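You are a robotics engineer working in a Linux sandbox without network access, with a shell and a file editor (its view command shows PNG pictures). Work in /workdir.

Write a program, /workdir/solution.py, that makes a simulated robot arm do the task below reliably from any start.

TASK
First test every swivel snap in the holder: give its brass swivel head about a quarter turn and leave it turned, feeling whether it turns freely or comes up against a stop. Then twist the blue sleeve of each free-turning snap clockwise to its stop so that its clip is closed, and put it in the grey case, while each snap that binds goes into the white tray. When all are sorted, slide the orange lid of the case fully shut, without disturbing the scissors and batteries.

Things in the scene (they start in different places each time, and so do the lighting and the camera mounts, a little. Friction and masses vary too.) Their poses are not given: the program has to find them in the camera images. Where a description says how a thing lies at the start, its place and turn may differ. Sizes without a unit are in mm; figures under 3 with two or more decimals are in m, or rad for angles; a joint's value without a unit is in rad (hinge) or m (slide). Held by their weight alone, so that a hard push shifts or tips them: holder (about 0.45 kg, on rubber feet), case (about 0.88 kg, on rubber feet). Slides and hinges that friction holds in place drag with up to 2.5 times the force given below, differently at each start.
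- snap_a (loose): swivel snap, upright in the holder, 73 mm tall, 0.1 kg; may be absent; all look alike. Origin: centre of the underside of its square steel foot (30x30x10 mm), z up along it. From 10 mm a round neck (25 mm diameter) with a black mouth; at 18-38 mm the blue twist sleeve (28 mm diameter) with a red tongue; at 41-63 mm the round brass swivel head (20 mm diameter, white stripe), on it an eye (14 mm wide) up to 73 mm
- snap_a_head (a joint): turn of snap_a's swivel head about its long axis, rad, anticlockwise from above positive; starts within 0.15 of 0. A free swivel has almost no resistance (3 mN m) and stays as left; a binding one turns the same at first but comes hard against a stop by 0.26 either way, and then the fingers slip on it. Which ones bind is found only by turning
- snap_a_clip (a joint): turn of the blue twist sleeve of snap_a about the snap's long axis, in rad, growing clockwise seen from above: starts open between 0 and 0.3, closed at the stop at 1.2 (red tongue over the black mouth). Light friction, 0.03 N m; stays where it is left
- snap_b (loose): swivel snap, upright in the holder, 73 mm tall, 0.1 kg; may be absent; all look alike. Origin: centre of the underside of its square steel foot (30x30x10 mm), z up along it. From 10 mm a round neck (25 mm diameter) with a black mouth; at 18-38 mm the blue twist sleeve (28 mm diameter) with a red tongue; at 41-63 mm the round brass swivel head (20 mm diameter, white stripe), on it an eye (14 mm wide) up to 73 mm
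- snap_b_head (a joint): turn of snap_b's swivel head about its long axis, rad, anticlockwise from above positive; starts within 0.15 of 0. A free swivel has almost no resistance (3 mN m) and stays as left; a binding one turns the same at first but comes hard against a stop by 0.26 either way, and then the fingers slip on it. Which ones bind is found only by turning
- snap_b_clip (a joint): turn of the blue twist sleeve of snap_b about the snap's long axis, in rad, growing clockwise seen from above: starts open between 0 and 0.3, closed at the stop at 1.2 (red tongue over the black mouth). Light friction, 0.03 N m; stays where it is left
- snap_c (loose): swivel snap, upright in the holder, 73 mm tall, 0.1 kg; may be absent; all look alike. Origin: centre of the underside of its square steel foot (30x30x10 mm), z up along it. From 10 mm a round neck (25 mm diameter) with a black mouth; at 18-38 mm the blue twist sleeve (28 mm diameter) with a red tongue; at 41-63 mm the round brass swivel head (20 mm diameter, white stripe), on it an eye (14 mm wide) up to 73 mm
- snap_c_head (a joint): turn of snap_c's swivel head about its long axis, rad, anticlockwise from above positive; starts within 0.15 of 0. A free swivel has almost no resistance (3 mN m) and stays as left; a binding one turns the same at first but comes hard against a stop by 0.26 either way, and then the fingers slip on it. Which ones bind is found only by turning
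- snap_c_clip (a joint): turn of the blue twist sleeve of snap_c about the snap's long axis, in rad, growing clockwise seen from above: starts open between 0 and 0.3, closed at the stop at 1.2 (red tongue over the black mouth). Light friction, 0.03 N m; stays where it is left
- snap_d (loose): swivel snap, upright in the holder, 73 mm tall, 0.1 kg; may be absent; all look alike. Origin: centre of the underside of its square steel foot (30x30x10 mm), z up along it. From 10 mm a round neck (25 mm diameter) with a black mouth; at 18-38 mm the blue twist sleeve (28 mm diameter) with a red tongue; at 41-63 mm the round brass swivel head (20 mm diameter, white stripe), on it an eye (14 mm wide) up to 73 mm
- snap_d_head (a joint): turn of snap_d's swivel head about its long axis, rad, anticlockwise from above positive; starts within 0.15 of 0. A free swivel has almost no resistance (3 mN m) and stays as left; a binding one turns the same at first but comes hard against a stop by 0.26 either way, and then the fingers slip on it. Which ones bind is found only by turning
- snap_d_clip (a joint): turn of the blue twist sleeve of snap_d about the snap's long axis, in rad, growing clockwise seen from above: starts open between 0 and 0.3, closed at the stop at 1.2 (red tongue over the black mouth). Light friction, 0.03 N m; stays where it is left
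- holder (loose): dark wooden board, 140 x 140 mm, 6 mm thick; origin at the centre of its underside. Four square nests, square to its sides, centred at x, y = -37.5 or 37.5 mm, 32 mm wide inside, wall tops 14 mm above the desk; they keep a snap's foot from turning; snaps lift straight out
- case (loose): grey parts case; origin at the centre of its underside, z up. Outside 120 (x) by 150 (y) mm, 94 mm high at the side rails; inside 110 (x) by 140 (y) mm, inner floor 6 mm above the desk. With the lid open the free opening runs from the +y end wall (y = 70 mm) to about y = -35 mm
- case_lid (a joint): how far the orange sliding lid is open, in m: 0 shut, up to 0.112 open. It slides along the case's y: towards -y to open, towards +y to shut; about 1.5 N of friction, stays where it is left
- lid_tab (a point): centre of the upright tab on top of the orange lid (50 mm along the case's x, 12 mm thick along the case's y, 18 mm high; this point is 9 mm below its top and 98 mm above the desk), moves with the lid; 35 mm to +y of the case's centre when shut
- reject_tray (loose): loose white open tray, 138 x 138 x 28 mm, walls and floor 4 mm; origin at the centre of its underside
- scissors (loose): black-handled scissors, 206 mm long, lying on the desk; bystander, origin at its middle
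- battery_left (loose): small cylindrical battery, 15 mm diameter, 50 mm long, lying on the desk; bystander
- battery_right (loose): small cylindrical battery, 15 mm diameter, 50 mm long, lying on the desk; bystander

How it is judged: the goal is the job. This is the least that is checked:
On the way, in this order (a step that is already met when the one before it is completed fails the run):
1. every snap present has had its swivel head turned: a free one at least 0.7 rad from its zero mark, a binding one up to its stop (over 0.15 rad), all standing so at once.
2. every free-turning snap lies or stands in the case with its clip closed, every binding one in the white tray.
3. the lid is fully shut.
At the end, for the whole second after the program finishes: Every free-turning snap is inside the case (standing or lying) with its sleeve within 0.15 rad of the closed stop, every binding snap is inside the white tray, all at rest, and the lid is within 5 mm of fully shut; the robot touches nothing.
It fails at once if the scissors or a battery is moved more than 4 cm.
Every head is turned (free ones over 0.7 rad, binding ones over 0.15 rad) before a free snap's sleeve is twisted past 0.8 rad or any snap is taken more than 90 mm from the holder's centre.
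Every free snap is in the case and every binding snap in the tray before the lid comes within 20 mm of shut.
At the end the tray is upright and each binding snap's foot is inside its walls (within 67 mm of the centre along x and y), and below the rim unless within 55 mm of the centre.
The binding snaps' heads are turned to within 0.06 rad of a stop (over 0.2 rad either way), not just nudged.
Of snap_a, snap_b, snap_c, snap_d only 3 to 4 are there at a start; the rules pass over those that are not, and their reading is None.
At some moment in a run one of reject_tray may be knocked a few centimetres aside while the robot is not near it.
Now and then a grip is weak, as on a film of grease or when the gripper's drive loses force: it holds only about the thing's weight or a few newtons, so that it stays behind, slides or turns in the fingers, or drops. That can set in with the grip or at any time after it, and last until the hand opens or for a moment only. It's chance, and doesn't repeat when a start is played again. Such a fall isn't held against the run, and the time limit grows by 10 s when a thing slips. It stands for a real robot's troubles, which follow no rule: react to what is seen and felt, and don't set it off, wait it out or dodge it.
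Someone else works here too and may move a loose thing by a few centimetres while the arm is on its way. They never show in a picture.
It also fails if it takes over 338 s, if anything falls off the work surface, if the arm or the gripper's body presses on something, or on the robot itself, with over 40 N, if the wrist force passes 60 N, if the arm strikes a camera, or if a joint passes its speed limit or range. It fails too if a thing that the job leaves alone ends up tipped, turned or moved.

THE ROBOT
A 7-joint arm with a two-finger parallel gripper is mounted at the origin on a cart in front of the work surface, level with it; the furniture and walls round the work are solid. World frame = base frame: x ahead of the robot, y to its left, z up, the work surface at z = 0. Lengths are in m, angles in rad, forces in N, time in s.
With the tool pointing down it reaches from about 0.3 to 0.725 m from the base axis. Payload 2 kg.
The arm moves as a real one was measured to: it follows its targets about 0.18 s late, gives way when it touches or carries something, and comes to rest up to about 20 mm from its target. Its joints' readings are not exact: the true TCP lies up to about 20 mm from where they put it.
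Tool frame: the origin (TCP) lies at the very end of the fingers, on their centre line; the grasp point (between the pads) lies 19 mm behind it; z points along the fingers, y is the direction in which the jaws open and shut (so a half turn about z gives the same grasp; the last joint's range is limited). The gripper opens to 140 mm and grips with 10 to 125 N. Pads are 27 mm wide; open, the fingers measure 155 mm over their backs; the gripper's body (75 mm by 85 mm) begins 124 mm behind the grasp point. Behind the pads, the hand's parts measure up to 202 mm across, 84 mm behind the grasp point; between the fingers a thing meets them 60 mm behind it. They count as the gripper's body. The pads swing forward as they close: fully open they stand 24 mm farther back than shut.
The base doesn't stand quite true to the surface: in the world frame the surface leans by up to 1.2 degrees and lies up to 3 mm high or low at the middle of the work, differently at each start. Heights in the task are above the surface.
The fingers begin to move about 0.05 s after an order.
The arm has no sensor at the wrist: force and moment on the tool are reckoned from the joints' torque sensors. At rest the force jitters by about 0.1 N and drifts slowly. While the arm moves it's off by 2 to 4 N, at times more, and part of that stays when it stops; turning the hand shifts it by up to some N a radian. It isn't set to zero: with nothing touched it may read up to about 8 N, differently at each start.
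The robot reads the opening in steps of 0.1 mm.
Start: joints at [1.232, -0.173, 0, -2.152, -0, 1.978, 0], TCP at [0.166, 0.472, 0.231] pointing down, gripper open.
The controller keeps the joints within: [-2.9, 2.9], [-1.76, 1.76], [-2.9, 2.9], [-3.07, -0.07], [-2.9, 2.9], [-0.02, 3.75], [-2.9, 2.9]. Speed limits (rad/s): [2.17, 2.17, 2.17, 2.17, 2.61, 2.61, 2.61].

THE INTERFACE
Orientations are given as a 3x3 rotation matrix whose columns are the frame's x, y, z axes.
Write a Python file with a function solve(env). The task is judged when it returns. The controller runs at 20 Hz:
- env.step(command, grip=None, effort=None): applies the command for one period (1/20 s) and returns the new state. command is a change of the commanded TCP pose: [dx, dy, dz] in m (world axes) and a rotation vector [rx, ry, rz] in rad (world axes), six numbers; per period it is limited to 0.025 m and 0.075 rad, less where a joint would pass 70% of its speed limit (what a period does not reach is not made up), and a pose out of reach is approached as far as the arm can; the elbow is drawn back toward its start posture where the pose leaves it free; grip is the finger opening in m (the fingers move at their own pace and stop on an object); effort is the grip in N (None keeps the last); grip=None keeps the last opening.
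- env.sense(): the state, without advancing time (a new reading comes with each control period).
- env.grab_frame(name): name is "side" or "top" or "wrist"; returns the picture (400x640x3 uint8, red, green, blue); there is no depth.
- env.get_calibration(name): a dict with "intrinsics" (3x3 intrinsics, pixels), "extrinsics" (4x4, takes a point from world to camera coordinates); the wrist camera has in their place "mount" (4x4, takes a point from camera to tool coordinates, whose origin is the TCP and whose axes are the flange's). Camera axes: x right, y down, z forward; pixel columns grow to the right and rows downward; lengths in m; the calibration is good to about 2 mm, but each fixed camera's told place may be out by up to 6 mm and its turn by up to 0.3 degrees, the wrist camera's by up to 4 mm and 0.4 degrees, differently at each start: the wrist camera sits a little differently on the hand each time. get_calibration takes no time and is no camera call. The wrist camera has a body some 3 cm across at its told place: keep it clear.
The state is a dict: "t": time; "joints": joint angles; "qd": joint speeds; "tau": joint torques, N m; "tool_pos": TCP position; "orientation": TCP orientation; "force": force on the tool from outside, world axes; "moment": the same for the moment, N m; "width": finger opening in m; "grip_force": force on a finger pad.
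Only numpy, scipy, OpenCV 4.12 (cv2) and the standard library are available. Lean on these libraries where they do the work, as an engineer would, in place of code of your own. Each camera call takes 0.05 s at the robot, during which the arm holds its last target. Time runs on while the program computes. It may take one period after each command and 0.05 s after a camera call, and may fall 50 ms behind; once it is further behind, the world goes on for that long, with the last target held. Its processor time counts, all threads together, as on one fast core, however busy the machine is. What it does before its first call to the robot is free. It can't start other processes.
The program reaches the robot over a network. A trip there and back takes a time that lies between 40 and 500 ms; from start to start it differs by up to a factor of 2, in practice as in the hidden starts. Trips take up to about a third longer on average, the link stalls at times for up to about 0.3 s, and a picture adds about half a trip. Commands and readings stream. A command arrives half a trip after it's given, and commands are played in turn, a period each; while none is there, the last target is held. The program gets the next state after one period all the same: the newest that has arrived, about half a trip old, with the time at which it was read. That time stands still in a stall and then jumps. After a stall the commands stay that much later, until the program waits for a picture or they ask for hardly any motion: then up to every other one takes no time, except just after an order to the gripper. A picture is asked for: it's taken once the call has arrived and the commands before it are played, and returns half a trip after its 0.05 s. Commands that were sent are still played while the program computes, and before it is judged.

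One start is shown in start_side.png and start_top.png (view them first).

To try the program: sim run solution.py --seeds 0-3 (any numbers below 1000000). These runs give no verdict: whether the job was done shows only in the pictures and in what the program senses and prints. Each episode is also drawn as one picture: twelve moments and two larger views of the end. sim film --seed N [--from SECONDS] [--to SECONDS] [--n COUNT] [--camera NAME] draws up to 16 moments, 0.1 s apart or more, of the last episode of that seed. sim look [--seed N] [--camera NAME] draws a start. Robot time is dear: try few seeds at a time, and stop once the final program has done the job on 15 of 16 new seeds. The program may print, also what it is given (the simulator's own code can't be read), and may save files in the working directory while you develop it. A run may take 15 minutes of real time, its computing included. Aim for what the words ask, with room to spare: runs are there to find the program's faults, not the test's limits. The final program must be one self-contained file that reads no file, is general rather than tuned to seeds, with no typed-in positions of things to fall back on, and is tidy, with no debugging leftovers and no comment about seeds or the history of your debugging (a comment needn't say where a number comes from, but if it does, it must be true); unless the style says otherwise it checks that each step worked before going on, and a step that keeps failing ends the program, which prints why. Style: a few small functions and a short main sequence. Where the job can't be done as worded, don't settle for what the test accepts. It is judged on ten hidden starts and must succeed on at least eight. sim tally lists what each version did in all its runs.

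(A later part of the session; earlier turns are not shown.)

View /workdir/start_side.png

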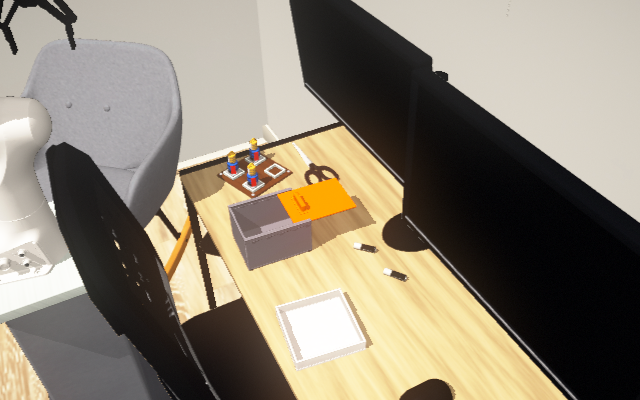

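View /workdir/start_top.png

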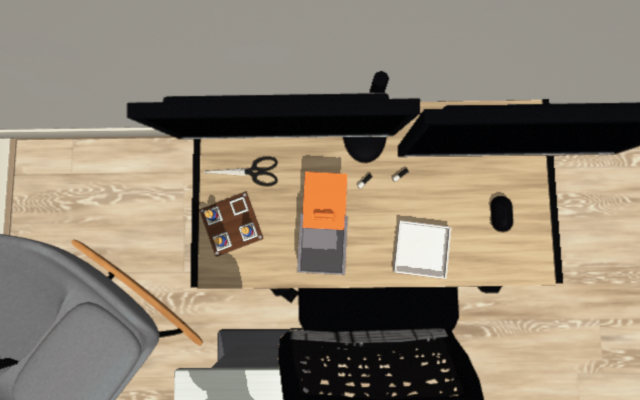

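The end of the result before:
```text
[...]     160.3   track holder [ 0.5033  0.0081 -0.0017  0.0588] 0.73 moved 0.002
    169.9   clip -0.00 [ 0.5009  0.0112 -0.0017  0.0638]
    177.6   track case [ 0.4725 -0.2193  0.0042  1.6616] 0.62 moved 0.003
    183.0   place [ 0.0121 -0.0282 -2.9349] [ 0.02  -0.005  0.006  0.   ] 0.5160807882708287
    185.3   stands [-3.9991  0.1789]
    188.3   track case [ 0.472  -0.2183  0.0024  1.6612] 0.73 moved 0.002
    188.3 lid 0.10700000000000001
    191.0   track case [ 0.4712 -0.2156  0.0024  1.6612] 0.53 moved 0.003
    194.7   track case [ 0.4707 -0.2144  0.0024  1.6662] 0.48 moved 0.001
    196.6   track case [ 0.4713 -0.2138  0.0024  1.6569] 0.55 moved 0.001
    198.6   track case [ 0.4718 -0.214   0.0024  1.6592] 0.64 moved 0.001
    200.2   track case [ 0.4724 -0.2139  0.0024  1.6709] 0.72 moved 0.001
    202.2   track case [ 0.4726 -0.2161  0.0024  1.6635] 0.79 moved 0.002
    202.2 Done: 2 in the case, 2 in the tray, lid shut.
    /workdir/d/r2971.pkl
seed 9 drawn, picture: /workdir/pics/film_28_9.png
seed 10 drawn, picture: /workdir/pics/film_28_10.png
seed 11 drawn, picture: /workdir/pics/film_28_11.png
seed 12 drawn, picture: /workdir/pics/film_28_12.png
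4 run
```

View /workdir/pics/film_28_11.png

```bash
cd /workdir; (cat w.py devwrap.py inject.py; echo 'DELAY=(40,160)') > dev.py && sim run dev.py --seeds 5,6,14,15 > o.txt; grep -v ' off \[.*\]x\|twist\|head \|survey\|mount\|  lid\|track\|    off' o.txt | cut -c1-220
```

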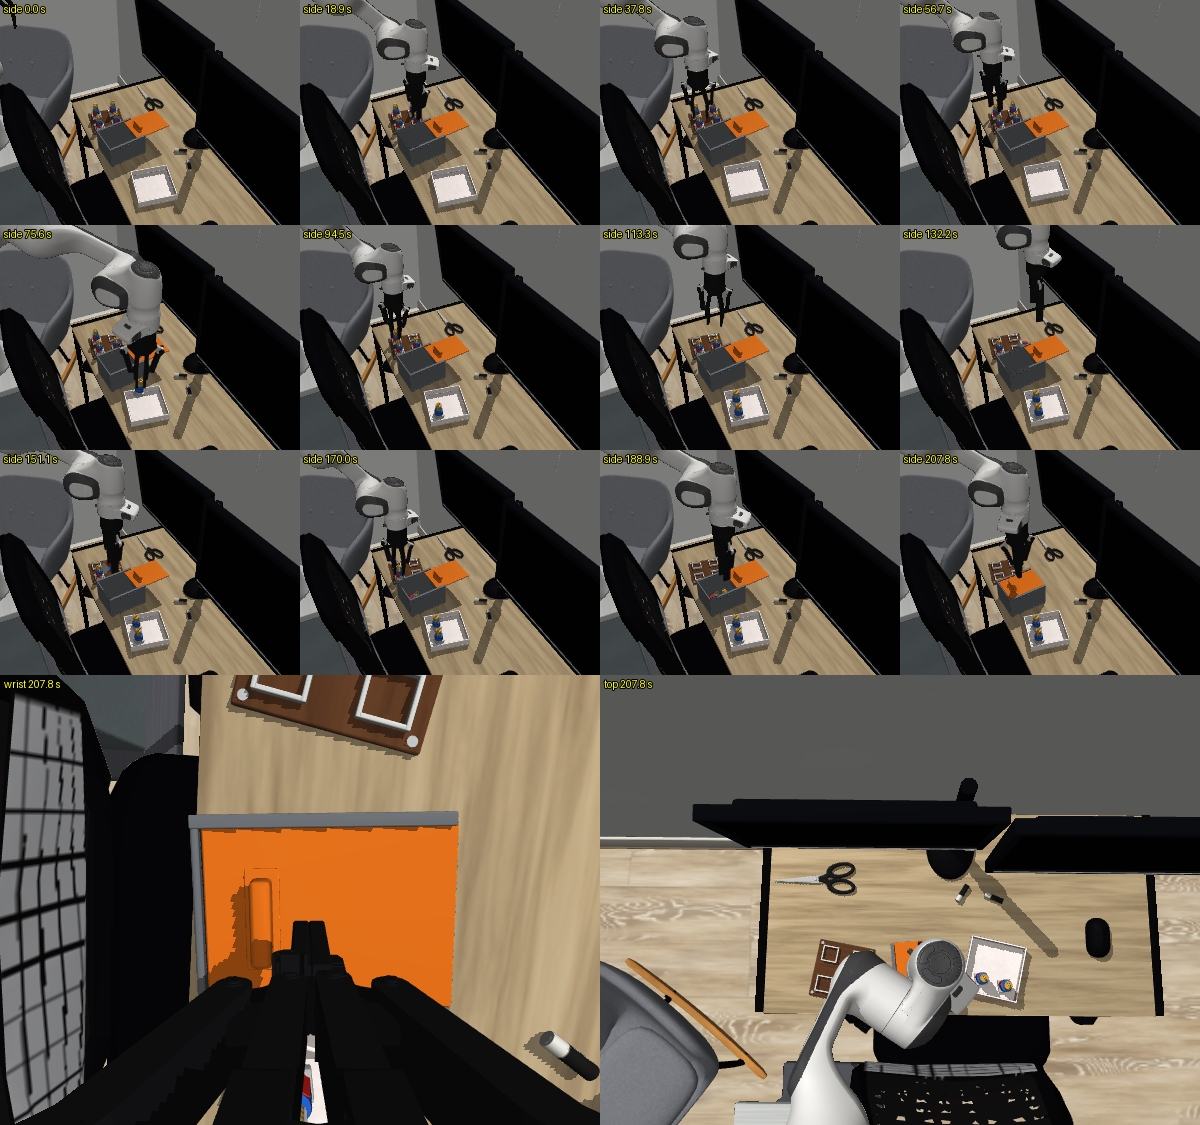

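```text
seed 5: ran (181.38 s, 4.08 s of it while the program computed)
  peaks (forces smoothed over 0.04 s; joint_speed as a share of its limit): {'wrist_N': 9.4, 'joint_speed': 0.52}; upsets: ['reject_tray knocked at 21.3 s']
  printed:
    6.8 snaps [0.67 0.03 0.59 0.7 ] 0.06817281589908042 -0.2782095046276676
    68.1 INJECT drop at [ 0.4988 -0.3878  0.1748]
    68.8 A snap slipped out of the fingers.
    71.2   strays [array([ 0.4295, -0.4472,  0.    ])]
    73.2   strays [array([ 0.4288, -0.4482,  0.    ])]
    73.4   stray fits (array([ 0.4319, -0.4488,  0.    ,  0.    ]), np.float64(0.1873923110961914)) (array([ 0.4239, -0.4482,  0.    , -3.1838]), np.float64(0.5091717839241028))
    83.2    stray off [ 0.0086 -0.0538  0.4986]
    97.9   place [-0.9959  0.455   0.6747] [0.03  0.    0.004 0.   ] 0.7551915379380609
    103.6   strays [array([ 0.5389, -0.5347,  0.003 ])]
    103.8   stray fits (array([ 0.5354, -0.5284,  0.003 ,  0.    ]), np.float64(0.19218978881835938)) (array([ 0.5416, -0.5305,  0.003 ,  1.3762]), np.float64(0.4139685034751892))
    120.4   clip -0.07 [ 0.5151 -0.0368  0.0003 -0.2422]
    128.5 INJECT drop at [ 0.4234 -0.2337  0.1715]
    129.3 A snap slipped out of the fingers.
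    131.6   strays [array([ 0.4185, -0.2575,  0.011 ])]
    131.8   stray fits (array([ 0.4117, -0.2695,  0.011 ,  0.    ]), np.float64(0.1836113739013672)) (array([ 0.4172, -0.2624,  0.011 , -1.7599]), np.float64(0.4012629985809326))
    146.8   clip -0.06 [ 0.5158 -0.0368  0.0004 -0.242 ]
    160.1   place [ 0.3496 -0.188  -4.4113] [ 0.02  -0.005  0.006  0.   ] 0.5183886091358871
    162.4   stands [-3.5753  1.5462]
    165.4 lid 0.11100000000000002
    179.9 Done: 2 in the case, 1 in the tray, lid shut.
    /workdir/d/r3059.pkl
seed 6: ran (161.14 s, 4.0 s of it while the program computed)
  peaks (forces smoothed over 0.04 s; joint_speed as a share of its limit): {'wrist_N': 7.44, 'joint_speed': 0.53}; upsets: ['reject_tray knocked at 8.0 s']
  printed:
    8.5 snaps [0.56 0.08 0.55 0.53] 0.12079197816581377 0.09079130162322491
    65.5 INJECT drop at [ 0.5071 -0.3348  0.1746]
    66.1 A snap slipped out of the fingers.
    68.5   strays [array([ 0.4798, -0.4772,  0.004 ])]
    70.6   strays [array([ 0.4795, -0.4758,  0.004 ])]
    70.9   stray fits (array([ 0.4753, -0.4725,  0.004 ,  0.    ]), np.float64(0.19721368789672852)) (array([ 0.477 , -0.4809,  0.004 , -1.566 ]), np.float64(0.33254554867744446))
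    86.4   clip -0.02 [ 0.5296 -0.1503 -0.0003  0.0971]
    98.8   place [-0.0202 -0.1499 -2.3822] [0.02  0.038 0.006 0.   ] 0.524968395839633
    101.5   stands [-5.7535  7.352 ]
    114.5   clip -0.01 [ 0.5315 -0.1496  0.0045  0.103 ]
    119.1 INJECT drop at [ 0.4848 -0.1127  0.0926]
    119.8 A snap slipped out of the fingers.
    121.7   strays [array([ 0.4879, -0.1206,  0.0105])]
    122.0   stray fits (array([ 0.4904, -0.1187,  0.0105,  0.    ]), np.float64(0.46083282470703124)) (array([ 0.4918, -0.1078,  0.0105,  1.7091]), np.float64(0.19395245611667633))
    139.7   place [-0.1562  0.1198 -2.9309] [ 0.02  -0.005  0.006  0.   ] 0.5596592292504651
    142.0   stands [-1.4256  1.1842]
    145.1 lid 0.10500000000000001
    159.7 Done: 2 in the case, 1 in the tray, lid shut.
    /workdir/d/r3061.pkl
seed 14: ran (217.21 s, 4.36 s of it while the program computed)
  peaks (forces smoothed over 0.04 s; joint_speed as a share of its limit): {'wrist_N': 7.29, 'joint_speed': 0.53}; upsets: ['reject_tray knocked at 20.2 s']
  printed:
    8.0 snaps [0.58 0.55 0.54 0.51] 0.11914085859597812 -0.3128826587144389
    72.9 INJECT drop at [ 0.5108 -0.0585  0.1669]
    73.5 A snap slipped out of the fingers.
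    75.6   strays [array([ 0.4964, -0.1802,  0.    ])]
    77.5   strays [array([ 0.4947, -0.181 ,  0.    ])]
    77.8   stray fits (array([ 0.4951, -0.1849,  0.    ,  0.    ]), np.float64(0.1376505947113037)) (array([ 0.4986, -0.1847,  0.    , -1.0915]), np.float64(0.4021041989326477))
    88.7    stray off [ 1.2831 -0.1871 -3.4109]
    105.3   place [-0.0221 -0.2464  1.7538] [0.    0.03  0.004 0.   ] 0.7179299533432907
    110.8   strays [array([ 0.4553, -0.5508,  0.0095])]
    111.1   stray fits (array([ 0.4623, -0.5672,  0.0095,  0.    ]), np.float64(0.10999394416809082)) (array([ 0.4512, -0.5586,  0.0095, -2.3829]), np.float64(0.1480518877506256))
    130.2 INJECT drop at [ 0.4536 -0.5004  0.1804]
    130.9 A snap slipped out of the fingers.
    133.3   strays [array([ 0.4689, -0.5817,  0.0095]), array([ 0.3299, -0.5876,  0.0055])]
    134.5   strays [array([ 0.4687, -0.5815,  0.0095]), array([ 0.3283, -0.5888,  0.0055])]
    134.7   stray fits (array([ 0.4651, -0.5756,  0.0095,  0.    ]), np.float64(0.15086502075195313)) (array([ 0.468 , -0.5863,  0.0095, -1.4128]), np.float64(0.267051100730896))
    151.6   clip -0.02 [ 0.5577 -0.036  -0.0054 -0.303 ]
    165.1   place [-0.3578  0.0474 -5.2627] [0.02  0.038 0.006 0.   ] 0.5177549712675759
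    167.5   stands [-7.1069  2.9156]
    182.0   clip -0.03 [ 0.559  -0.0341  0.0005 -0.3045]
    195.7   place [ 0.1441  0.116  -2.5358] [ 0.02  -0.005  0.006  0.   ] 0.5561720733737008
    198.1   stands [-3.3145 -0.6477]
    201.1 lid 0.10750000000000001
    215.7 Done: 2 in the case, 2 in the tray, lid shut.
    /workdir/d/r3064.pkl
seed 15: ran (178.14 s, 4.33 s of it while the program computed)
  peaks (forces smoothed over 0.04 s; joint_speed as a share of its limit): {'wrist_N': 6.25, 'joint_speed': 0.56}; upsets: ['reject_tray knocked at 29.6 s']
  printed:
    6.1 snaps [0.53 0.63 0.5  0.62] 0.2020630043626408 -0.0950561471140996
    69.3 INJECT drop at [ 0.4878 -0.2165  0.1764]
    70.0 A snap slipped out of the fingers.
    72.6   strays [array([ 0.431 , -0.4078,  0.004 ])]
    75.3   strays [array([ 0.428 , -0.4088,  0.004 ])]
    75.5   stray fits (array([ 0.4262, -0.4016,  0.004 ,  0.    ]), np.float64(0.10260364532470703)) (array([ 0.4286, -0.414 ,  0.004 , -1.1861]), np.float64(0.29770001769065857))
    98.8   place [-0.0701  0.3497 -2.2628] [0.03  0.03  0.004 0.   ] 0.557154196936285
    101.3   stands [1.8313 3.9286]
    116.7   clip -0.07 [ 0.4963 -0.0018 -0.0016 -0.0838]
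    121.6 INJECT drop at [ 0.5292 -0.0417  0.1635]
    122.3 A snap slipped out of the fingers.
    124.6   strays [array([ 0.5564, -0.0489,  0.0044])]
    126.4   strays [array([ 0.5558, -0.0486,  0.0044])]
    126.7   stray fits (array([ 0.5544, -0.0486,  0.0044,  0.    ]), np.float64(0.22102128982543945)) (array([ 0.5579, -0.0479,  0.0044, -0.0637]), np.float64(0.35110753774642944))
    136.4    stray off [-0.0414  0.028   0.8437]
    137.1   bad width 0.036112
    140.5   strays [array([ 0.5558, -0.0482,  0.0044])]
    140.8   stray fits (array([ 0.555 , -0.0478,  0.0044,  0.    ]), np.float64(0.21775680541992187)) (array([ 0.558 , -0.0483,  0.0044, -0.0683]), np.float64(0.3427914083003998))
    150.1    stray off [-0.0095  0.3063  0.5084]
    150.8   bad width 0.036112
    154.2   strays [array([ 0.5558, -0.048 ,  0.0044])]
    154.4   stray fits (array([ 0.554 , -0.0478,  0.0044,  0.    ]), np.float64(0.2100234603881836)) (array([ 0.5581, -0.0484,  0.0044, -0.0644]), np.float64(0.3416958749294281))
    163.3    stray off [-0.0468  0.4413  0.8077]
    164.0   bad width 0.036112
    167.4   strays [array([ 0.5558, -0.0481,  0.0044])]
    167.6   stray fits (array([ 0.554 , -0.0477,  0.0044,  0.    ]), np.float64(0.2087580680847168)) (array([ 0.5578, -0.048 ,  0.0044, -0.0783]), np.float64(0.34144777059555054))
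    176.7    stray off [0.0281 0.4203 0.2958]
    176.7 Stopped: a snap keeps getting away on its way to the case.
    /workdir/d/r3065.pkl
seed 5 drawn, picture: /workdir/pics/film_32_5.png
seed 6 drawn, picture: /workdir/pics/film_32_6.png
seed 14 drawn, picture: /workdir/pics/film_32_14.png
seed 15 drawn, picture: /workdir/pics/film_32_15.png
4 run
```

View /workdir/pics/film_32_14.png

```bash
cd /workdir; python3 show.py 3065 126 127 3065 132 136 3064 110 112 3064 133 135
```

View /workdir/d/m.png

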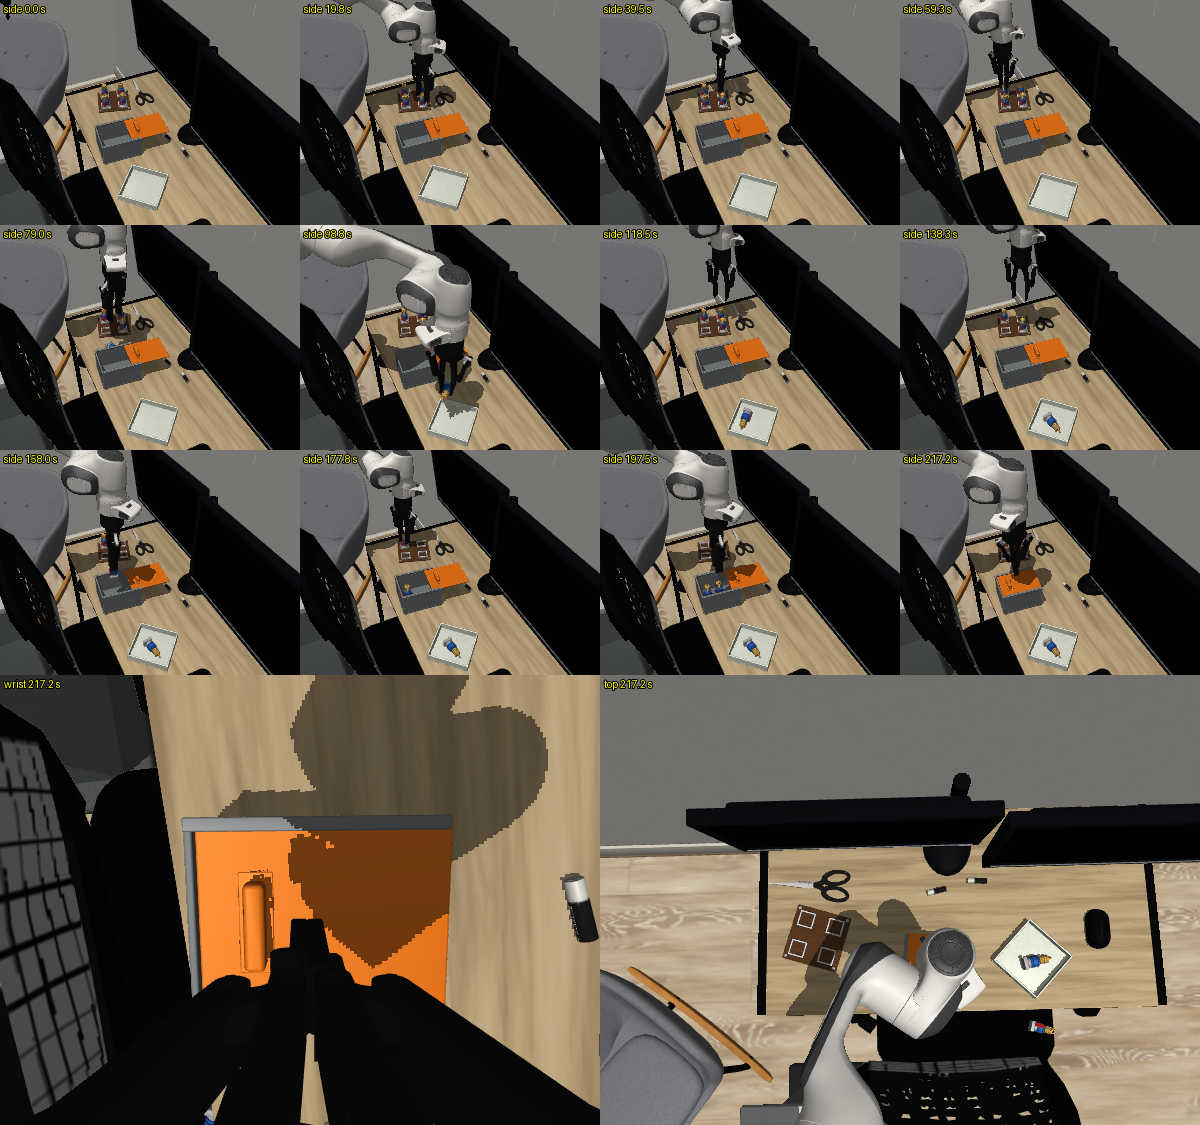

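```text
mount [ 0.0532 -3.525   2.7217]
mount [ 0.0532 -3.525   2.7217]
mount [-1.5685  0.8311  0.2497]
mount [-1.5685  0.8311  0.2497]
```

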